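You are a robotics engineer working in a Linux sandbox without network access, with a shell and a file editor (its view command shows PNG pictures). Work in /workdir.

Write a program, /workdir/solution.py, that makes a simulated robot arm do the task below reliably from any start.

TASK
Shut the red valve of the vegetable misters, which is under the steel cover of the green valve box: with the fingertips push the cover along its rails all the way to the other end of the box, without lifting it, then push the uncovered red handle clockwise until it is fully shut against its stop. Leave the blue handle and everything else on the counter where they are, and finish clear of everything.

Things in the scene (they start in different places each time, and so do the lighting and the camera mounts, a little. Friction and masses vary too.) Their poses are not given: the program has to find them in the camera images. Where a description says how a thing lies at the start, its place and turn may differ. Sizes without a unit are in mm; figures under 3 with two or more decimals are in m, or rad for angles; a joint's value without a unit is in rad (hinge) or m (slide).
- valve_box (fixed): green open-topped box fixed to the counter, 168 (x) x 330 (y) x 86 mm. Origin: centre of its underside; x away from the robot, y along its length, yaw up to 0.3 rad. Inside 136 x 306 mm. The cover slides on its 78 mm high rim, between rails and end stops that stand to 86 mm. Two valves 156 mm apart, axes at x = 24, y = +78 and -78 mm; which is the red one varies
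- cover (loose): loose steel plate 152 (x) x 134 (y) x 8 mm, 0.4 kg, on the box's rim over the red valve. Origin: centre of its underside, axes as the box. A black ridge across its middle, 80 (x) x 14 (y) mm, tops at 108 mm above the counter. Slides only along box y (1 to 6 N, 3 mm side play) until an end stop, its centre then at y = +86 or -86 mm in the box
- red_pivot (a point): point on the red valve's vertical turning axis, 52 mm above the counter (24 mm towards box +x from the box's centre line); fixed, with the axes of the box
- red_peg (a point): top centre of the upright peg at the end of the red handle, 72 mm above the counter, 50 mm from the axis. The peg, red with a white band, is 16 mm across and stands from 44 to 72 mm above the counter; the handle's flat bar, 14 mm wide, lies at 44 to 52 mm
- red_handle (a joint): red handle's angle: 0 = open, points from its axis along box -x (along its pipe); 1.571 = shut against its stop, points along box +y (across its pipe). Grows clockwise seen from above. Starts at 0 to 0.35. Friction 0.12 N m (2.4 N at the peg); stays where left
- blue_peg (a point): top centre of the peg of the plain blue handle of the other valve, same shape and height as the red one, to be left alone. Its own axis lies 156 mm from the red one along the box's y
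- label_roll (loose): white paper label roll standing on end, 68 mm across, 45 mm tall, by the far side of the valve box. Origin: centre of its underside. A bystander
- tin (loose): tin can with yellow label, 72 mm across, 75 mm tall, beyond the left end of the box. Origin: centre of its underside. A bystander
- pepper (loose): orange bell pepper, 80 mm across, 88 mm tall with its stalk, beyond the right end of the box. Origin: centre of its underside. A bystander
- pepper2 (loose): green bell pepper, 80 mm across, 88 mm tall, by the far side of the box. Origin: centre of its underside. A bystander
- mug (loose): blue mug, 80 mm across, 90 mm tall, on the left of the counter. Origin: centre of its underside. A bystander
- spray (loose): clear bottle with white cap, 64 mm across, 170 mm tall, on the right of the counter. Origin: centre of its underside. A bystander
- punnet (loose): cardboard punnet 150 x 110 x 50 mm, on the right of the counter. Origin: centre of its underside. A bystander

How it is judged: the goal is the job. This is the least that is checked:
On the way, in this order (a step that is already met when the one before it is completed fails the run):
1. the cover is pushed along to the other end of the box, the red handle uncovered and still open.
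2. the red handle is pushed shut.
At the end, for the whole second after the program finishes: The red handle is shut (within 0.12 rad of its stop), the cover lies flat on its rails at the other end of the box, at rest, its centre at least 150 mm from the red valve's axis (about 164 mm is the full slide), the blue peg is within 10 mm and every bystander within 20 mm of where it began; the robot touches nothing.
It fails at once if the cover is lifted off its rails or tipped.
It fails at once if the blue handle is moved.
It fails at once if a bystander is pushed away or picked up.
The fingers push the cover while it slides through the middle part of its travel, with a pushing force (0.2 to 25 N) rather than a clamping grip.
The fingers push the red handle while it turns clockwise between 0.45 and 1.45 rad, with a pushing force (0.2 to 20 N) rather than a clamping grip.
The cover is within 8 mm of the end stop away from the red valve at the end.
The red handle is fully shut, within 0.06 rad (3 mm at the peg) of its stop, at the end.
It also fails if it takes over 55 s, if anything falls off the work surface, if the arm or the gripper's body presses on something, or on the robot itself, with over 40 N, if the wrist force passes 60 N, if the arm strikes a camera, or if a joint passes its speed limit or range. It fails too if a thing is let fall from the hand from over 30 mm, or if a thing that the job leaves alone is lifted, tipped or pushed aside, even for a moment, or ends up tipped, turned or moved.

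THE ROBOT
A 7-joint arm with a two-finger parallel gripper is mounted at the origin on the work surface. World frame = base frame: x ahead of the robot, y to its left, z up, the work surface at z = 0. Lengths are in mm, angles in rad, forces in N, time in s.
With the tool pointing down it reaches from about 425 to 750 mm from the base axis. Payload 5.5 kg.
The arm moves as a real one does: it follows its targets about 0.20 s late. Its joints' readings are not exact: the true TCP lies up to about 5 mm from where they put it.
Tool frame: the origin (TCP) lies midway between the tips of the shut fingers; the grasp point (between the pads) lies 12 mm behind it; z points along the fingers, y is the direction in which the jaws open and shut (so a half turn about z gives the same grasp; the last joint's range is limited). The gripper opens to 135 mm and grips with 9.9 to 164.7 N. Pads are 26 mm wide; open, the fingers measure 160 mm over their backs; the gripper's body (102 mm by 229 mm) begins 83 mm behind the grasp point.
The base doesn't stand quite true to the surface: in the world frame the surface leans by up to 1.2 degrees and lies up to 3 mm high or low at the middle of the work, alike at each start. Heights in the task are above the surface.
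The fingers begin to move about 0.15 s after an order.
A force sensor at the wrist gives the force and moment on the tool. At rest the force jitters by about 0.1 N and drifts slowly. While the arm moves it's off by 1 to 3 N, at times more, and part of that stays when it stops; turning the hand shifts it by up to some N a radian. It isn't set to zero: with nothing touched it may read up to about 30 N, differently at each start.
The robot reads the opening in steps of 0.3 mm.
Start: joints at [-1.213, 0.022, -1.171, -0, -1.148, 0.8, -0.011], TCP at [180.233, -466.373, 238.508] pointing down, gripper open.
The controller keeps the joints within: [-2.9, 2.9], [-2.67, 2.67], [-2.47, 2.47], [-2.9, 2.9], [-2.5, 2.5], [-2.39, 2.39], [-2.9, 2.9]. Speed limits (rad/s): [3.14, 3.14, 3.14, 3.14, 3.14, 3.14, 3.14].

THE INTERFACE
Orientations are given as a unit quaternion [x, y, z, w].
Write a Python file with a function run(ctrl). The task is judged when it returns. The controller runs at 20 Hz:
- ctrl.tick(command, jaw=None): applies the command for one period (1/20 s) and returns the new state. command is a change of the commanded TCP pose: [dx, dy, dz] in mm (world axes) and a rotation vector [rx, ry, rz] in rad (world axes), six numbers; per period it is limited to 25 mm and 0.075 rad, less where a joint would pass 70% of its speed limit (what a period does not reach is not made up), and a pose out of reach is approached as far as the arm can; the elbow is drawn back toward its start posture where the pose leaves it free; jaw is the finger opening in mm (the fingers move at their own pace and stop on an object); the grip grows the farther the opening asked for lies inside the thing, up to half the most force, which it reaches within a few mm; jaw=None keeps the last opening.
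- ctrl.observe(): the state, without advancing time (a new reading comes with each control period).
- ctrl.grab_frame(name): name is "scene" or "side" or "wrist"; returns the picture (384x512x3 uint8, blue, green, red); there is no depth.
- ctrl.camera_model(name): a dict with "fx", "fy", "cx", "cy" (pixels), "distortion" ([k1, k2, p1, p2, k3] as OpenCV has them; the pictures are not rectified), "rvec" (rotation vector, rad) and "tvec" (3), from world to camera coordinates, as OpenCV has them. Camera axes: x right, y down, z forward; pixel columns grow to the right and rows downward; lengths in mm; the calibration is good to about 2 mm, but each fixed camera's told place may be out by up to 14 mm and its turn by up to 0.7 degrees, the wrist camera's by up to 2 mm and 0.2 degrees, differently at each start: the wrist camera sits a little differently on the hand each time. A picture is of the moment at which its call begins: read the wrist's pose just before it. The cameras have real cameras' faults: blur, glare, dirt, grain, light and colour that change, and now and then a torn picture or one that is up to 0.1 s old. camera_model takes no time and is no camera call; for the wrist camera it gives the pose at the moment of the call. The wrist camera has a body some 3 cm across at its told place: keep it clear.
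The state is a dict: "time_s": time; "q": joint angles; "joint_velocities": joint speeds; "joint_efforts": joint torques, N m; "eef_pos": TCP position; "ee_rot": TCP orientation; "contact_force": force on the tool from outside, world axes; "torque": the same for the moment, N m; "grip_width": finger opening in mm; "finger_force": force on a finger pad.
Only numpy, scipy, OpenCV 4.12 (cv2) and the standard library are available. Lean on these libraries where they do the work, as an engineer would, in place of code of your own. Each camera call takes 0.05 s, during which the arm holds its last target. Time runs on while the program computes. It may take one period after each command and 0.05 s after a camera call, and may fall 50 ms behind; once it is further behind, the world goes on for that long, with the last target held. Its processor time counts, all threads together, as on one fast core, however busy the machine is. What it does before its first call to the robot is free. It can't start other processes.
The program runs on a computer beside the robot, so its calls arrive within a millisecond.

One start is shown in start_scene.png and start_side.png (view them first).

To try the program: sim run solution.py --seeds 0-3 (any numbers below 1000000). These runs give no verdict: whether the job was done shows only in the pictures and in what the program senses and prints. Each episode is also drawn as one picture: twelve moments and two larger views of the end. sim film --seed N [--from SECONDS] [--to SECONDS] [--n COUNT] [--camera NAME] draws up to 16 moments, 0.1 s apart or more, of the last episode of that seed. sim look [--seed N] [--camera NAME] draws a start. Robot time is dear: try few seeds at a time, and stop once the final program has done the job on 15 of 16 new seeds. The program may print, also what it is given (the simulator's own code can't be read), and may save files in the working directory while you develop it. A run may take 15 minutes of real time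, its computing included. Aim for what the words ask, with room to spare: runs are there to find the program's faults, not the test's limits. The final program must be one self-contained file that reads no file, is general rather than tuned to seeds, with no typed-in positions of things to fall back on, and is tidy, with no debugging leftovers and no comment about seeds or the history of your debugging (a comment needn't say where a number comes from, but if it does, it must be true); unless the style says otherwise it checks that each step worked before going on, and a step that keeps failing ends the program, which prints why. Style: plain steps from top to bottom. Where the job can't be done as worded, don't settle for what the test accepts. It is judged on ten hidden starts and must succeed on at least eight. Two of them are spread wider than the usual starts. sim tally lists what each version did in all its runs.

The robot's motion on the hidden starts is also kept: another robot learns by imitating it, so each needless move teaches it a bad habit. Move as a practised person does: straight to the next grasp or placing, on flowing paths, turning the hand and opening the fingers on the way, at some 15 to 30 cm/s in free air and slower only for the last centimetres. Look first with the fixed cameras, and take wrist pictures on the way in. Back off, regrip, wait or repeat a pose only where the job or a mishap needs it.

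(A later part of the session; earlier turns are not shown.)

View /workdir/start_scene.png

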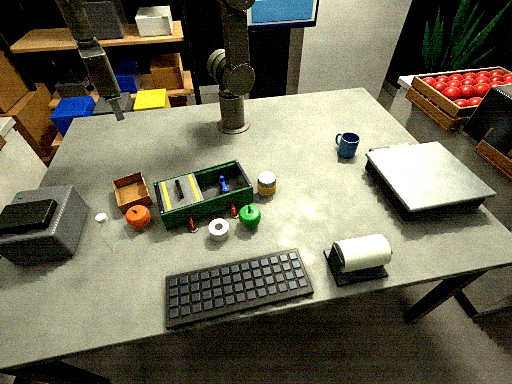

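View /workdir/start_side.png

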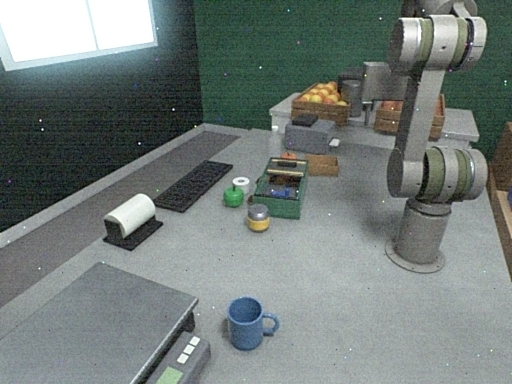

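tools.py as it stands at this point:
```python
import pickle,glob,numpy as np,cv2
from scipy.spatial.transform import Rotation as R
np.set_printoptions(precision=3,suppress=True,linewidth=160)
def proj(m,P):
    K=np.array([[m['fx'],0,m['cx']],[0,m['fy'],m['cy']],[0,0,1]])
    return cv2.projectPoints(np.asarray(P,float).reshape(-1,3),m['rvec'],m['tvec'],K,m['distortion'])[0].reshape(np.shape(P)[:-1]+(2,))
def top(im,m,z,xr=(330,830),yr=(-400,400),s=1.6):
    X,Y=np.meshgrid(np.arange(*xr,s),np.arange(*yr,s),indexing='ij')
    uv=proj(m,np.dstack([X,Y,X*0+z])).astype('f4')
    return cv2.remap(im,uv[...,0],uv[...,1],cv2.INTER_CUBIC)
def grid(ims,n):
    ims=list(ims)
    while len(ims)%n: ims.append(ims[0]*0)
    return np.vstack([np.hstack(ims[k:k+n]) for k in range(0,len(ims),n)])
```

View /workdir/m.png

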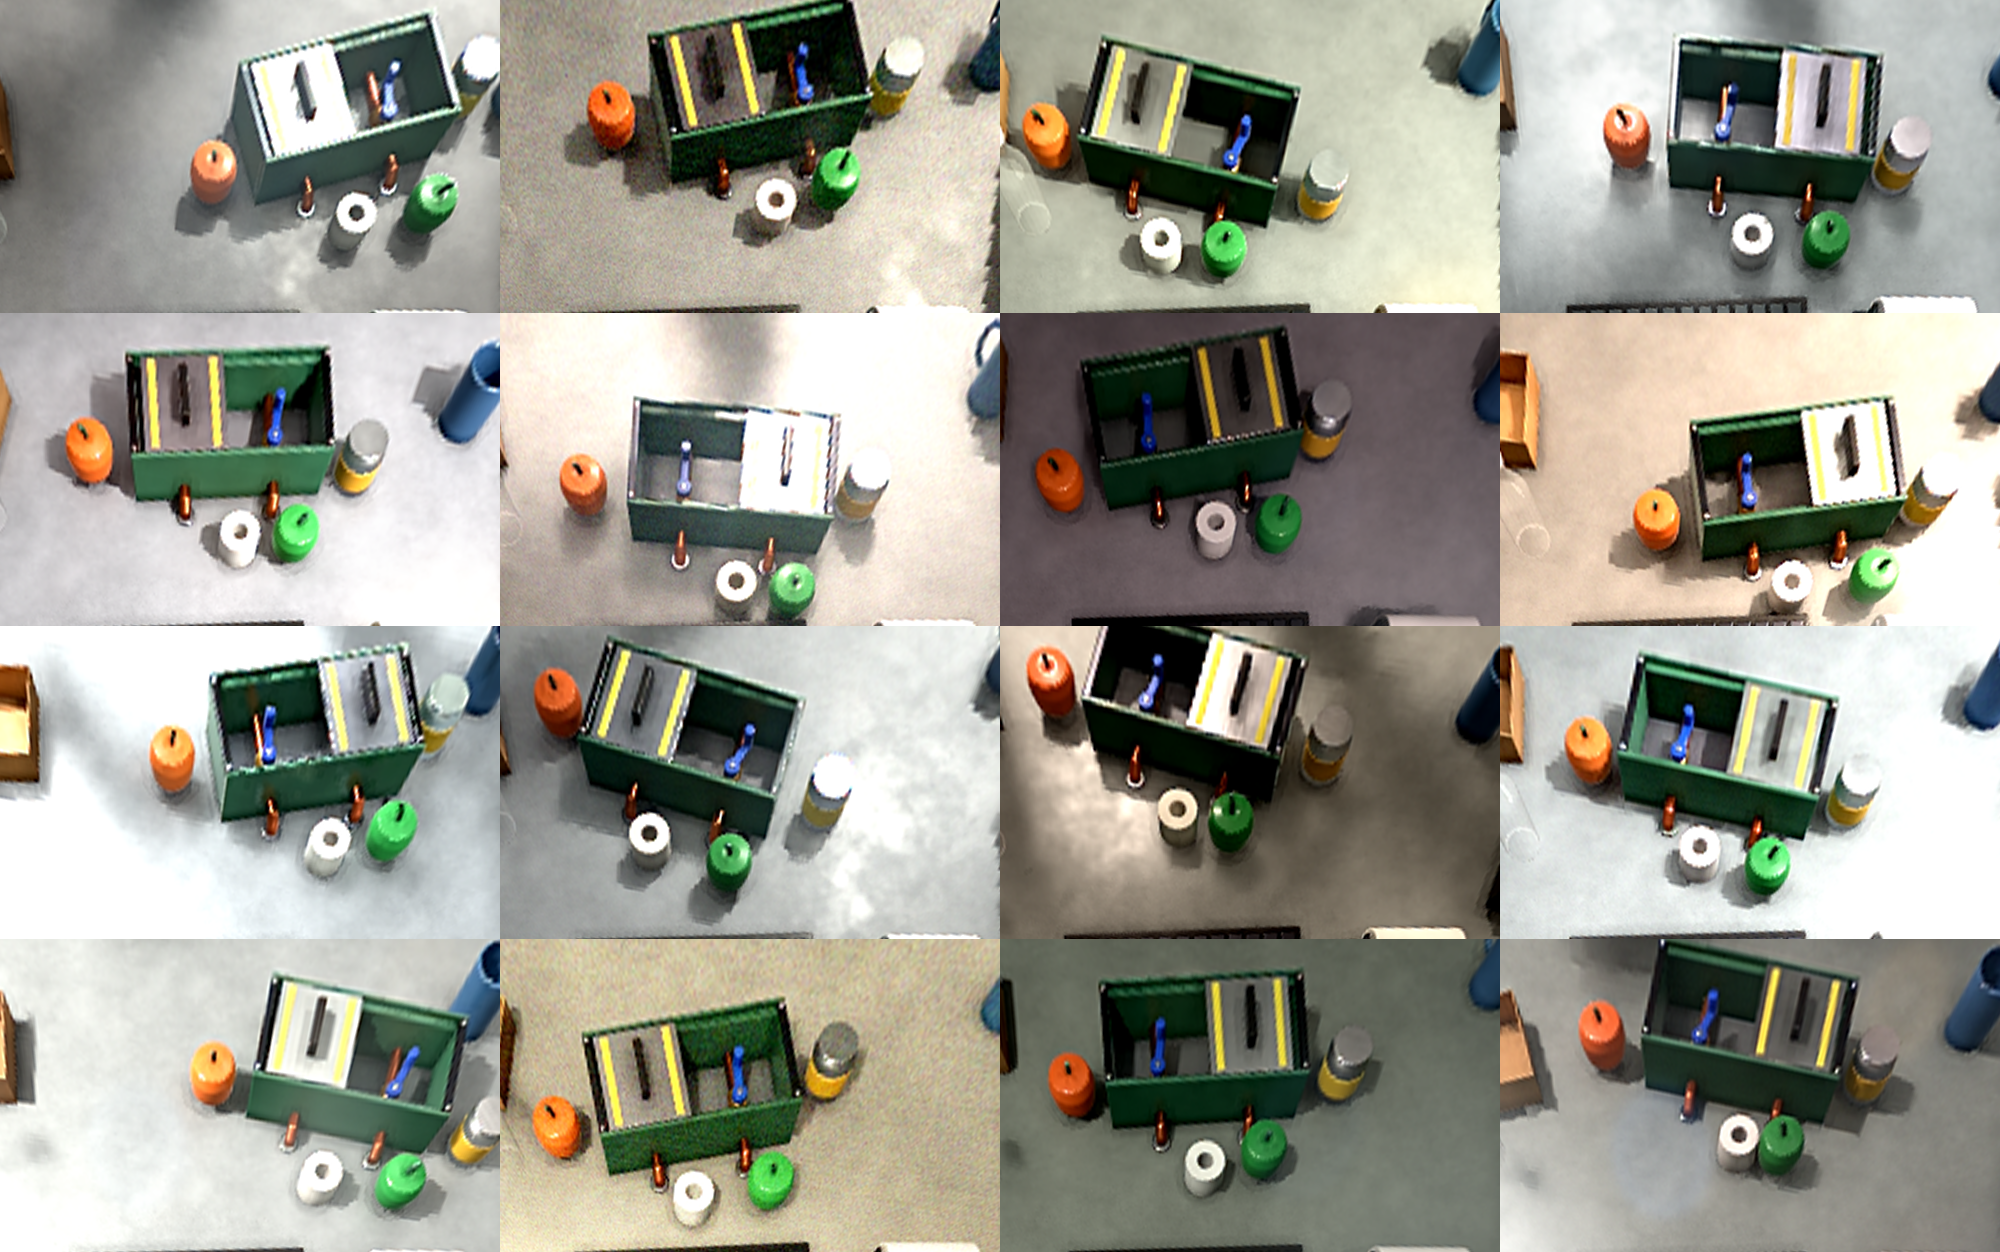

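```bash
cd /workdir; cat > coarse.py <<'E'
import numpy as np, cv2
from scipy.spatial.transform import Rotation
def project(cam, pts):
    pts=np.asarray(pts,float)
    p = pts @ cv2.Rodrigues(np.asarray(cam["rvec"],float))[0].T + np.ravel(cam["tvec"])
    x, y = p[...,0]/p[...,2], p[...,1]/p[...,2]
    k1,k2,p1,p2,k3 = cam["distortion"]
    r2=x*x+y*y
    g=1+r2*(k1+r2*(k2+r2*k3))
    return np.stack([cam["fx"]*(x*g+2*p1*x*y+p2*(r2+2*x*x))+cam["cx"], cam["fy"]*(y*g+p1*(r2+2*y*y)+2*p2*x*y)+cam["cy"]],-1).astype(np.float32)
def colour_maps(img):
    b,g,r=cv2.split(cv2.GaussianBlur(img.astype(np.float32),(0,0),0.7))
    s=(b+g+r)/3+25
    return dict(green=np.clip((g-np.maximum(r,b))/s/0.15,0,1), yellow=np.clip((np.minimum(r,g)-b)/s/0.3,0,1), blue=np.clip((b-np.maximum(r,g))/s/0.4,0,1))
def find(img,cam):
    img=img.astype(np.float32)
    grey=np.median(img[100:300:4,100:400:4].reshape(-1,3),0)
    img=img*(grey.mean()/grey)
    maps=colour_maps(img.astype(np.float32))
    cell=4.
    X,Y=np.meshgrid(np.arange(200,950,cell),np.arange(-560,560,cell),indexing='ij')
    def top(a,z): return cv2.remap(a,project(cam,np.dstack([X,Y,X*0+z])),None,cv2.INTER_LINEAR)
    T=dict(green=top(maps['green'],45),yellow=top(maps['yellow'],86),blue=top(maps['blue'],55))
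    L=top(np.log(cv2.cvtColor(img.astype(np.float32),cv2.COLOR_BGR2GRAY)+20),86)
    gx,gy=cv2.Sobel(L,-1,0,1)/8,cv2.Sobel(L,-1,1,0)/8
    u,v=np.meshgrid(np.arange(-140,141,cell),np.arange(-200,201,cell),indexing='ij')
    res=[]
    for yaw in np.arange(-.48,.481,.04):
        c,s=np.cos(yaw),np.sin(yaw)
        x,y=c*u+s*v,-s*u+c*v
        def rect(cx,cy,hx,hy):
            m=(np.clip((hx-abs(x-cx))/cell+.5,0,1)*np.clip((hy-abs(y-cy))/cell+.5,0,1)).astype('f4'); return m/m.sum()
        def corr(a,k): return cv2.matchTemplate(a,k,cv2.TM_CCORR)
        ex,ey=np.tanh(abs(c*gx+s*gy)/.15).astype('f4'),np.tanh(abs(-s*gx+c*gy)/.15).astype('f4')
        common=corr(T['green'],rect(84,0,25,150)-rect(0,0,140,200))+corr(ex-ey,(rect(-84,0,3,165)+rect(84,0,3,165)-rect(0,-165,84,3)-rect(0,165,84,3))/2)
        for side in(-1,1):
            sc=common+corr(T['yellow'],(rect(0,side*30,70,8)+rect(0,side*130,70,8))/2-rect(0,side*80,70,30))+corr(T['blue'],rect(0,-side*78,35,12)-rect(0,-side*78,60,60))
            _,m,_,(j,i)=cv2.minMaxLoc(sc)
            res.append((m,X[i,j]+140,Y[i,j]+200,yaw,side))
    res.sort(reverse=True)
    return res[0],max(r[0] for r in res if r[4]!=res[0][4])
E
python3 -c "
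from tools import *
import coarse,time
cv2.setNumThreads(1)
ims=[]
for f in sorted(glob.glob('d/p0_*')):
  D=pickle.load(open(f,'rb'))
  im,m=D['scene'][0][0],D['scene'][1]
  t=time.time();(s,x,y,yaw,side),o=coarse.find(im,m);print(np.array([s,o,x,y,yaw,side,time.time()-t]))
  T=top(im,m,86)
  P=np.array([[-84,-165],[84,-165],[84,165],[-84,165]])@R.from_euler('z',yaw).as_matrix()[:2,:2].T+[x,y]
  cv2.polylines(T,[((P-[330,-400])/1.6)[:,::-1].astype('i4')],True,(0,0,255));ims.append(T)
cv2.imwrite('m.png',grid(ims,4))
"
```

View /workdir/m.png

```text
[  1.745   1.315 468.    164.      0.24   -1.      0.17 ]
[  2.841   1.521 436.     16.      0.2    -1.      0.16 ]
[  3.101   1.718 508.    -96.     -0.24   -1.      0.156]
[  2.499   1.729 488.     40.     -0.08    1.      0.154]
[  3.061   1.662 472.    -28.      0.04   -1.      0.156]
[  1.649   1.194 560.    -28.     -0.08    1.      0.157]
[  3.02    1.589 464.    -92.      0.2     1.      0.157]
[  2.78    1.747 564.     76.      0.12    1.      0.157]
[  2.635   1.308 464.    108.      0.16    1.      0.157]
[  2.862   1.719 476.    -96.     -0.32   -1.      0.157]
[  2.668   1.55  412.    -92.     -0.28    1.      0.158]
[  3.294   1.781 488.    -36.     -0.2     1.      0.158]
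[  2.664   1.339 500.    180.     -0.24   -1.      0.156]
[  2.922   1.479 536.    -92.      0.16   -1.      0.157]
[  2.873   1.747 472.    -76.      0.08    1.      0.158]
[  3.169   1.824 440.      0.     -0.2     1.      0.159]
```

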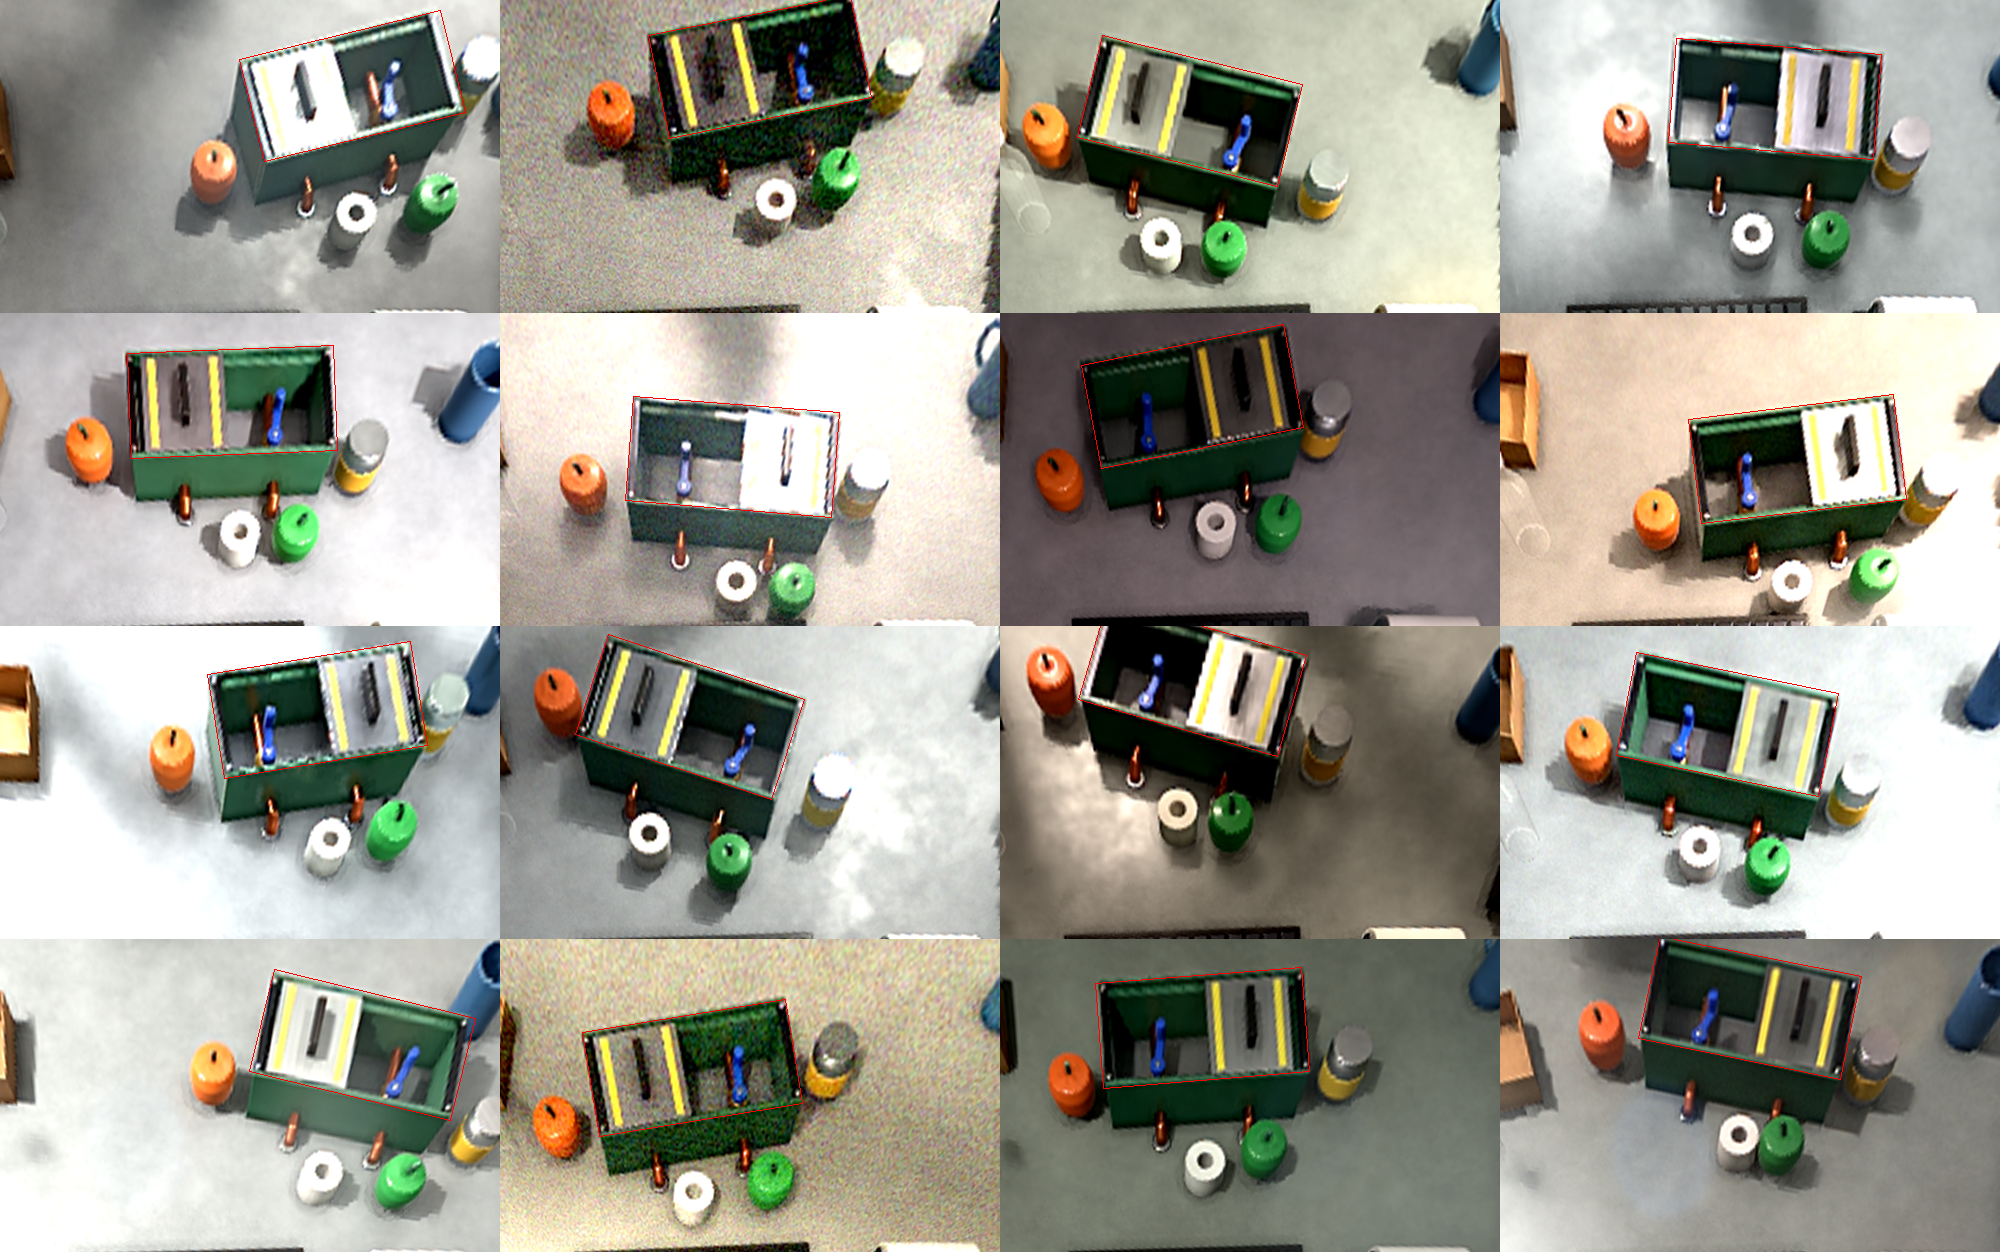

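```bash
cd /workdir; cat coarse.py > probe1.py; cat >> probe1.py <<'E'
import pickle,time,os
def run(ctrl):
    s=ctrl.observe()
    (sc,x,y,yaw,side),o=find(ctrl.grab_frame('scene'),ctrl.camera_model('scene'))
    pos=s['eef_pos'].copy(); rot=Rotation.from_quat(s['ee_rot'])
    log=[];shots=[]
    def go(p,a,T,shoot=()):
        nonlocal pos,rot
        Rg=Rotation.from_euler('z',a)*Rotation.from_euler('x',np.pi)
        dp=np.array(p)-pos; dr=(Rg*rot.inv()).as_rotvec(); n=int(T*20); f=lambda u:u*u*(3-2*u)
        for i in range(n):
            d=f((i+1)/n)-f(i/n)
            s=ctrl.tick(np.r_[dp*d,dr*d],0); log.append((pos+dp*f((i+1)/n),s))
        pos=np.array(p,float);rot=Rg
    def shot():
        s=ctrl.observe();m=ctrl.camera_model('wrist');shots.append((s,m,ctrl.grab_frame('wrist')))
    def B(a,b,z): return [x+np.cos(yaw)*a-np.sin(yaw)*b,y+np.sin(yaw)*a+np.cos(yaw)*b,z]
    go(B(0,side*30,220),np.pi+yaw,3);shot();go(pos,np.pi+yaw,.5);shot()
    go(B(0,side*110,150),np.pi+yaw,1);go(pos,np.pi+yaw,.5);shot()
    go(B(-30,-side*70,150),np.pi+yaw,1.2);go(pos,np.pi+yaw,.5);shot()
    pickle.dump(dict(box=(x,y,yaw,side),log=log,shots=shots,scene=ctrl.grab_frame('scene'),side=ctrl.grab_frame('side')),open(f'd/p1_{time.time_ns()}.pkl','wb'))
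E
sim run probe1.py --seeds 1-4; python3 -c "
from tools import *
ims=[]
for f in sorted(glob.glob('d/p1_*')):
  D=pickle.load(open(f,'rb'));ims+=[s[2] for s in D['shots']];print(D['box'])
for p,s in D['log'][::3]:print(round(s['time_s'],2),p,s['eef_pos']-p,s['contact_force'],s['q'],round(s['grip_width'],1),s['finger_force'])
cv2.imwrite('m.png',grid(ims,4))"
```

View /workdir/m.png

```text
seed 1: ran (8.52 s, 0.17 s of it while the program computed)
  peaks (forces smoothed over 0.04 s; joint_speed as a share of its limit): {'wrist_N': 1.46, 'joint_speed': 0.29}
seed 2: ran (8.52 s, 0.17 s of it while the program computed)
  peaks (forces smoothed over 0.04 s; joint_speed as a share of its limit): {'wrist_N': 1.44, 'joint_speed': 0.16}
seed 3: ran (8.52 s, 0.17 s of it while the program computed)
  peaks (forces smoothed over 0.04 s; joint_speed as a share of its limit): {'wrist_N': 1.4, 'joint_speed': 0.19}
seed 4: ran (8.52 s, 0.17 s of it while the program computed)
  peaks (forces smoothed over 0.04 s; joint_speed as a share of its limit): {'wrist_N': 1.42, 'joint_speed': 0.25}
seed 1 drawn, picture: /workdir/pics/film_20_1.png
seed 2 drawn, picture: /workdir/pics/film_20_2.png
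seed 3 drawn, picture: /workdir/pics/film_20_3.png
seed 4 drawn, picture: /workdir/pics/film_20_4.png
4 run
(np.float64(508.0), np.float64(-96.0), np.float64(-0.2400000000000001), -1)
(np.float64(472.0), np.float64(-28.0), np.float64(0.039999999999999813), -1)
(np.float64(488.0), np.float64(40.0), np.float64(-0.08000000000000018), 1)
(np.float64(468.0), np.float64(164.0), np.float64(0.23999999999999966), -1)
0.28 [ 180.378 -465.546  237.946] [-0.233 -0.482  0.015] [  1.798 -11.974  -5.516] [-1.213  0.023 -1.172  0.    -1.148  0.8   -0.011] 135.1 0.0
0.42 [ 183.893 -458.386  237.732] [-3.726 -7.621  0.201] [  1.337 -12.094  -5.369] [-1.213  0.023 -1.172  0.    -1.148  0.8   -0.011] 130.8 0.0
0.57 [ 191.243 -443.413  237.284] [ -8.337 -17.457   2.013] [  2.271 -11.146  -4.031] [-1.205  0.012 -1.179  0.    -1.153  0.799 -0.016] 103.5 0.0
0.72 [ 201.986 -421.53   236.63 ] [-12.211 -25.663   1.865] [  1.196 -12.445  -7.701] [-1.181 -0.016 -1.206  0.    -1.167  0.785 -0.025] 73.2 0.0
0.88 [ 215.679 -393.638  235.796] [-15.598 -32.974   1.922] [  1.335 -12.211  -5.462] [-1.144 -0.056 -1.242  0.    -1.187  0.768 -0.038] 43.0 0.0
1.02 [ 231.879 -360.639  234.81 ] [-18.588 -39.599   2.16 ] [  1.03  -12.548  -5.265] [-1.094 -0.104 -1.285  0.    -1.211  0.749 -0.05 ] 12.5 0.0
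1.18 [ 250.144 -323.433  233.698] [-21.176 -45.288   2.394] [ -0.166 -12.56   -7.671] [-1.028 -0.157 -1.33   0.    -1.237  0.731 -0.06 ] 0.6 0.0
1.32 [ 270.032 -282.922  232.487] [-23.165 -49.883   2.585] [  2.795 -11.765  -4.353] [-0.946 -0.21  -1.374  0.    -1.264  0.713 -0.065] 0.6 0.0
1.48 [ 291.1   -240.008  231.205] [-24.653 -53.425   2.689] [  3.045 -10.154  -5.006] [-0.848 -0.259 -1.413  0.    -1.288  0.698 -0.065] 0.6 0.0
1.62 [ 312.905 -195.591  229.877] [-25.668 -55.799   2.742] [ 1.001 -9.779 -7.005] [-0.734 -0.299 -1.445  0.    -1.308  0.686 -0.053] 0.6 0.0
1.77 [ 335.005 -150.574  228.531] [-26.21  -57.126   2.747] [  0.448 -10.699  -5.672] [-0.607 -0.325 -1.467  0.    -1.321  0.678 -0.032] 0.6 0.0
1.93 [ 356.958 -105.857  227.195] [-26.324 -57.344   2.742] [  3.868 -11.409  -4.53 ] [-0.474 -0.336 -1.477  0.    -1.325  0.674 -0.005] 0.6 0.0
2.08 [378.32  -62.341 225.894] [-28.793 -55.41    3.311] [  3.557 -10.236  -4.844] [-0.34  -0.334 -1.478  0.    -1.325  0.673  0.021] 0.6 0.0
2.23 [398.651 -20.929 224.656] [-29.538 -53.316   1.228] [ 5.565 -9.447 -6.25 ] [-0.214 -0.313 -1.47   0.    -1.314  0.673  0.043] 0.6 0.0
2.38 [417.506  17.478 223.508] [-25.417 -50.733   1.248] [  2.314 -10.066  -3.81 ] [-0.099 -0.276 -1.446  0.    -1.294  0.673  0.057] 0.6 0.0
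2.52 [434.443  51.98  222.477] [-23.114 -46.241   1.314] [ 1.285 -8.97  -3.412] [ 0.    -0.23  -1.414  0.    -1.269  0.682  0.062] 0.6 0.0
2.67 [449.021  81.675 221.59 ] [-20.567 -40.503   1.321] [  3.119 -10.813  -3.403] [ 0.083 -0.179 -1.376  0.    -1.243  0.695  0.062] 0.6 0.0
2.83 [460.796 105.661 220.873] [-17.434 -33.516   1.242] [  2.031 -10.968  -4.446] [ 0.149 -0.129 -1.337  0.    -1.217  0.709  0.056] 0.6 0.0
2.98 [469.327 123.037 220.353] [-13.727 -25.346   1.074] [  0.492 -10.365  -5.916] [ 0.199 -0.084 -1.301  0.    -1.195  0.723  0.046] 0.6 0.0
3.12 [474.17  132.901 220.059] [ -8.558 -15.991   1.146] [  2.727 -10.952  -4.619] [ 0.234 -0.044 -1.267  0.    -1.173  0.741  0.035] 0.6 0.0
3.33 [475.131 134.86  220.   ] [-2.012 -3.922  0.582] [ 1.993 -9.882 -5.803] [ 0.258 -0.012 -1.24   0.    -1.158  0.754  0.027] 0.6 0.0
3.48 [475.131 134.86  220.   ] [-0.466 -1.094  0.501] [  2.284 -10.437  -5.199] [ 0.263 -0.005 -1.234  0.    -1.154  0.757  0.025] 0.6 0.0
3.62 [475.131 134.86  220.   ] [-0.058 -0.525  0.51 ] [  2.468 -10.472  -5.732] [ 0.264 -0.004 -1.233  0.    -1.153  0.758  0.025] 0.6 0.0
3.77 [475.131 134.86  220.   ] [ 0.033 -0.398  0.536] [  2.363 -10.33   -5.649] [ 0.264 -0.003 -1.232  0.    -1.153  0.758  0.024] 0.6 0.0
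3.98 [476.286 130.139 215.748] [-1.063  4.391  4.79 ] [  2.056 -10.277  -5.875] [ 0.264 -0.003 -1.232  0.    -1.153  0.758  0.024] 0.6 0.0
4.12 [479.239 118.075 204.88 ] [-4.013 14.258 14.468] [ 2.429 -9.995 -4.288] [ 0.26  -0.003 -1.235  0.    -1.152  0.758  0.015] 0.6 0.0
4.28 [483.218 101.815 190.232] [-5.502 19.75  17.381] [  3.365 -10.009  -5.01 ] [ 0.238 -0.003 -1.259  0.    -1.151  0.739 -0.006] 0.6 0.0
4.42 [487.454  84.506 174.64 ] [-5.822 21.296 17.585] [  2.037 -11.896  -4.315] [ 0.205 -0.004 -1.291  0.    -1.148  0.712 -0.037] 0.6 0.0
4.58 [491.176  69.295 160.938] [-4.976 19.388 17.106] [  3.382 -10.996  -4.145] [ 0.169 -0.007 -1.324  0.    -1.142  0.685 -0.072] 0.6 0.0
4.72 [493.615  59.329 151.96 ] [-3.434 13.851 13.168] [  2.667 -11.236  -4.991] [ 0.137 -0.007 -1.351  0.    -1.136  0.661 -0.103] 0.6 0.0
4.88 [494.147  57.153 150.   ] [-1.014  5.173  6.661] [  2.875 -11.375  -5.265] [ 0.114 -0.007 -1.369  0.    -1.131  0.646 -0.125] 0.6 0.0
5.03 [494.147  57.153 150.   ] [0.226 0.851 3.415] [  2.178 -11.335  -5.441] [ 0.105 -0.007 -1.376  0.    -1.129  0.64  -0.134] 0.6 0.0
5.17 [494.147  57.153 150.   ] [ 0.522 -0.027  2.667] [  2.174 -10.716  -5.06 ] [ 0.103 -0.007 -1.377  0.    -1.128  0.638 -0.137] 0.6 0.0
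5.33 [494.147  57.153 150.   ] [ 0.571 -0.166  2.465] [  2.106 -10.498  -4.991] [ 0.103 -0.007 -1.378  0.    -1.128  0.638 -0.137] 0.6 0.0
5.53 [491.057  64.359 150.   ] [ 3.355 -7.454  1.324] [  2.203 -10.747  -4.352] [ 0.103 -0.005 -1.378  0.    -1.128  0.638 -0.137] 0.6 0.0
5.67 [482.909  83.357 150.   ] [  9.583 -22.132  -1.258] [  2.825 -11.467  -5.382] [ 0.112 -0.005 -1.383  0.    -1.128  0.636 -0.125] 0.6 0.0
5.83 [471.389 110.217 150.   ] [ 15.017 -31.851  -2.314] [  1.889 -10.89   -5.93 ] [ 0.148 -0.015 -1.394  0.    -1.132  0.631 -0.089] 0.6 0.0
5.97 [458.184 141.008 150.   ] [ 17.41 -37.47  -1.5 ] [  0.283 -11.713  -5.932] [ 0.203 -0.032 -1.408  0.    -1.14   0.626 -0.036] 0.6 0.0
6.12 [444.979 171.798 150.   ] [ 18.264 -38.776  -1.374] [ 2.358 -9.871 -5.548] [ 0.268 -0.045 -1.42   0.    -1.146  0.621  0.028] 0.6 0.0
6.28 [433.459 198.658 150.   ] [ 16.843 -35.3    -1.337] [  1.924 -10.361  -4.808] [ 0.336 -0.053 -1.427  0.    -1.15   0.618  0.096] 0.6 0.0
6.42 [425.311 217.656 150.   ] [ 13.166 -26.95   -1.347] [ 3.328 -9.043 -4.778] [ 0.398 -0.056 -1.429  0.    -1.15   0.618  0.158] 0.6 0.0
6.58 [422.221 224.863 150.   ] [  6.871 -13.821  -1.312] [ 1.026 -9.355 -4.808] [ 0.445 -0.056 -1.429  0.    -1.15   0.618  0.205] 0.6 0.0
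6.72 [422.221 224.863 150.   ] [ 1.744 -3.759 -1.319] [  1.523 -10.961  -5.001] [ 0.469 -0.056 -1.429  0.    -1.15   0.618  0.228] 0.6 0.0
6.88 [422.221 224.863 150.   ] [ 0.346 -1.03  -1.321] [  2.505 -10.388  -5.418] [ 0.475 -0.056 -1.429  0.    -1.15   0.618  0.235] 0.6 0.0
7.03 [422.221 224.863 150.   ] [-0.033 -0.469 -1.372] [  2.95  -10.282  -5.197] [ 0.476 -0.056 -1.429  0.    -1.151  0.618  0.237] 0.6 0.0
```

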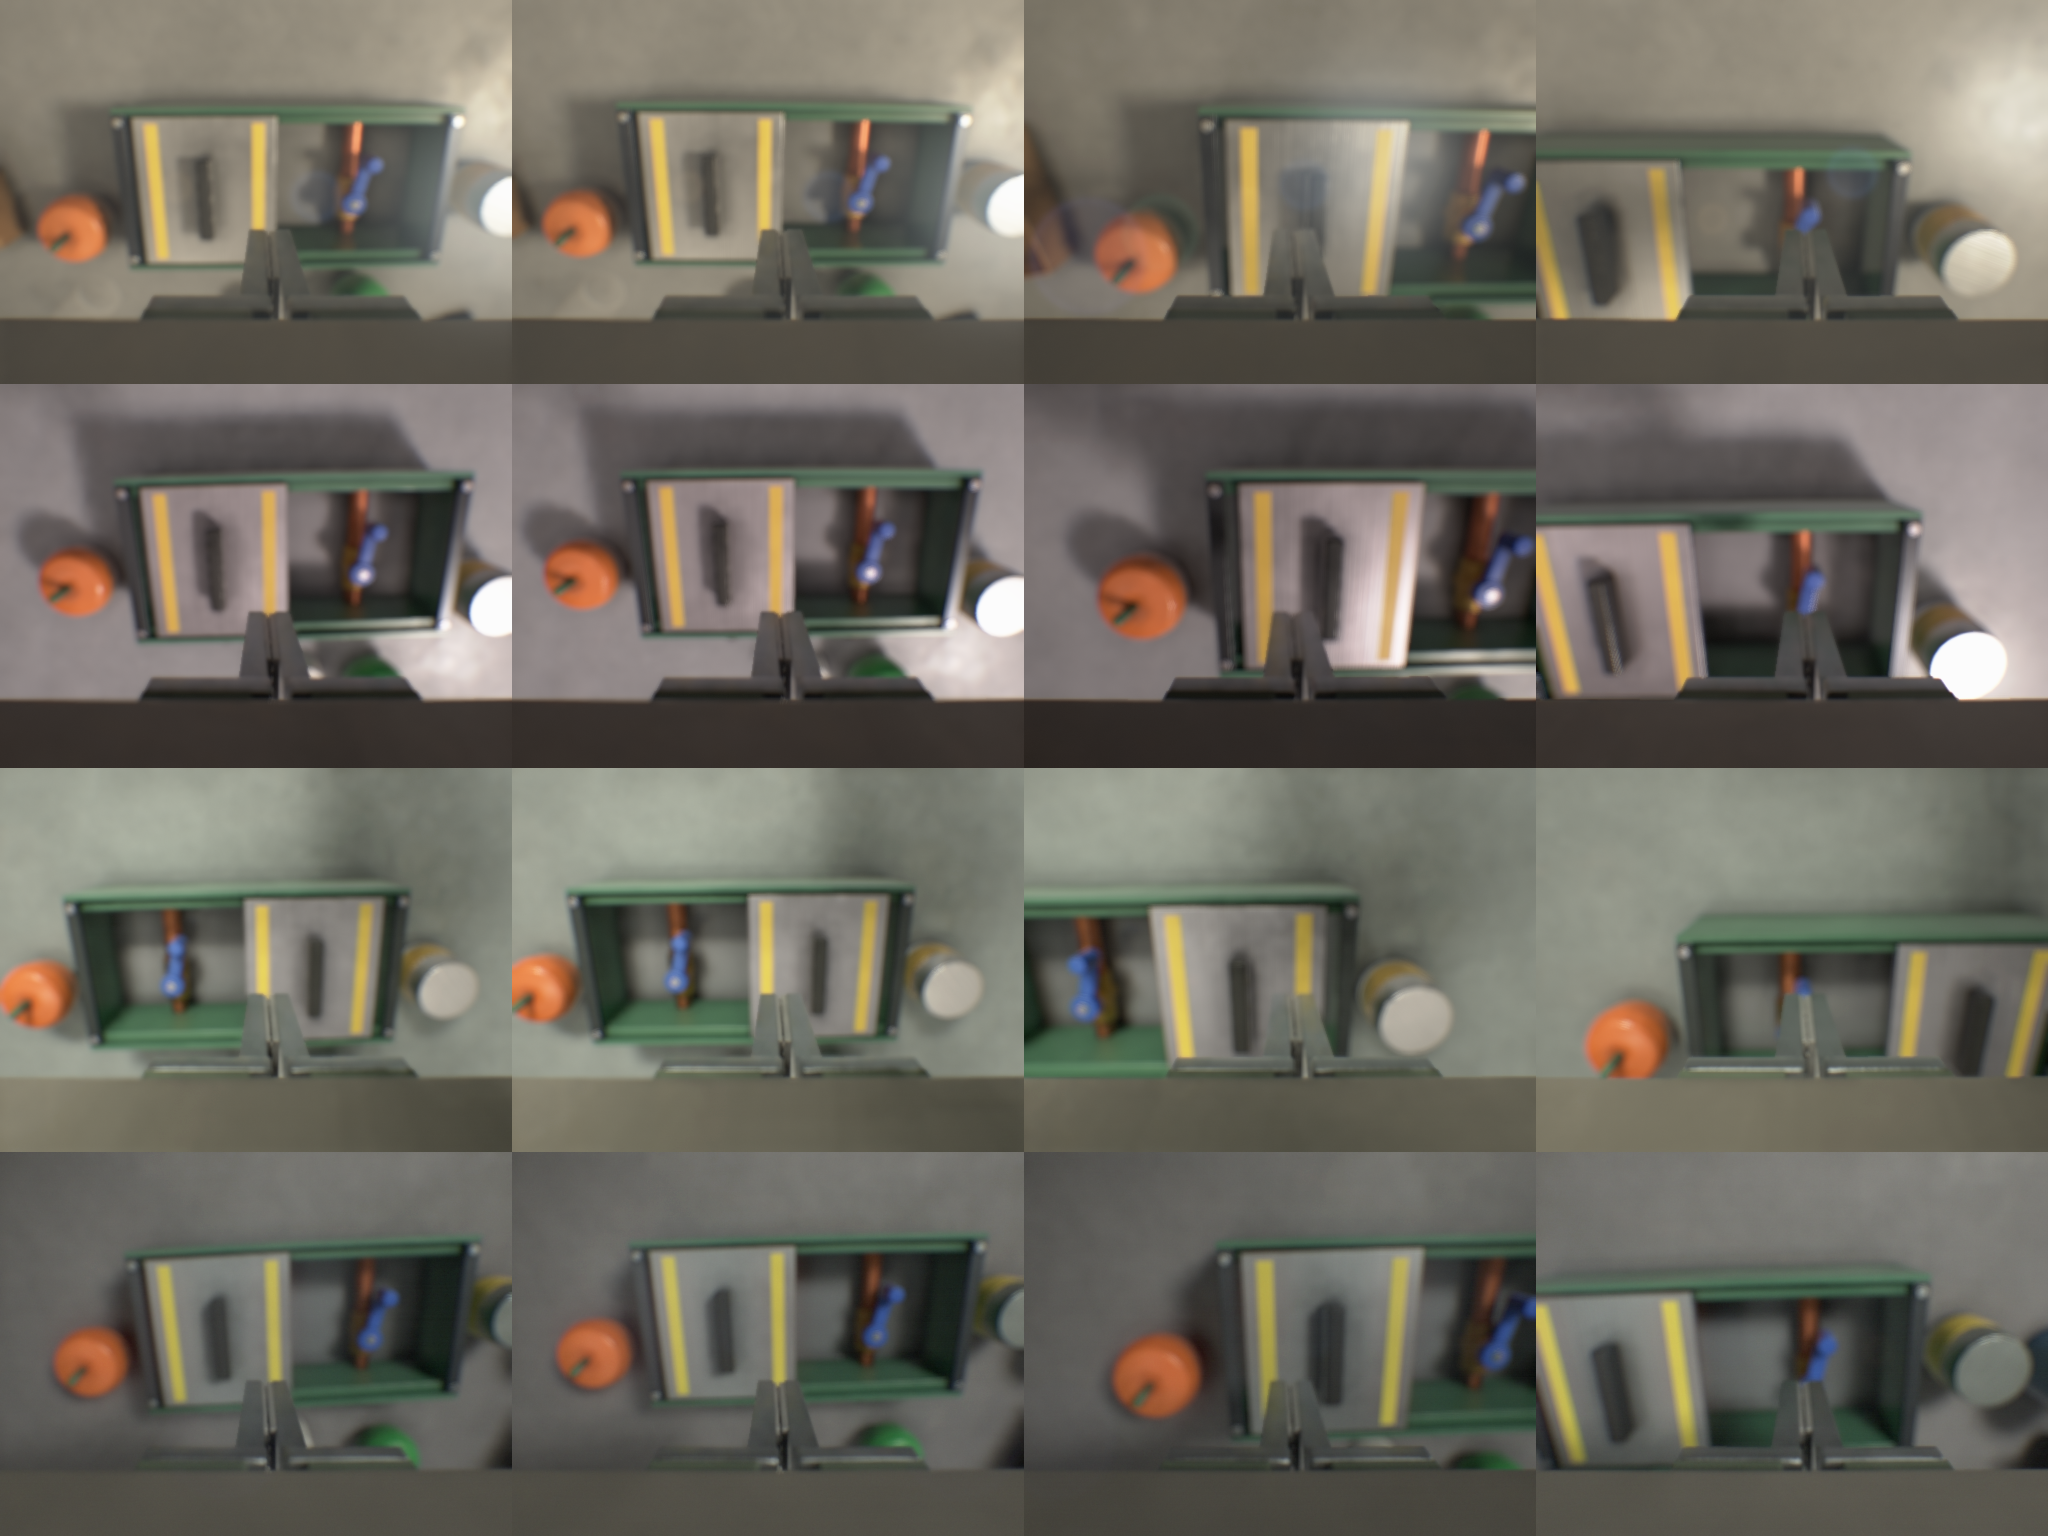

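```bash
cd /workdir; python3 -c "
from tools import *
ims=[]
for f in sorted(glob.glob('d/p1_*')):
  D=pickle.load(open(f,'rb'));x,y,yaw,side=D['box']
  s,m,im=D['shots'][1]
  u,v=np.meshgrid(np.arange(-120,120,.4),np.arange(-200,200,.4),indexing='ij')
  P=np.dstack([x+np.cos(yaw)*u-np.sin(yaw)*v,y+np.sin(yaw)*u+np.cos(yaw)*v,u*0+86])
  uv=proj(m,P).astype('f4');T=cv2.remap(im,uv,None,cv2.INTER_CUBIC)
  T=(255*(T/255)**.7).astype('u1')
  for a in range(0,1000,50):
    for b in range(0,600,50): cv2.circle(T,(a,b),1,(0,0,255),-1)
  ims.append(T)
cv2.imwrite('m.png',grid(ims,2))"
```

View /workdir/m.png

View /workdir/pics/film_20_2.png

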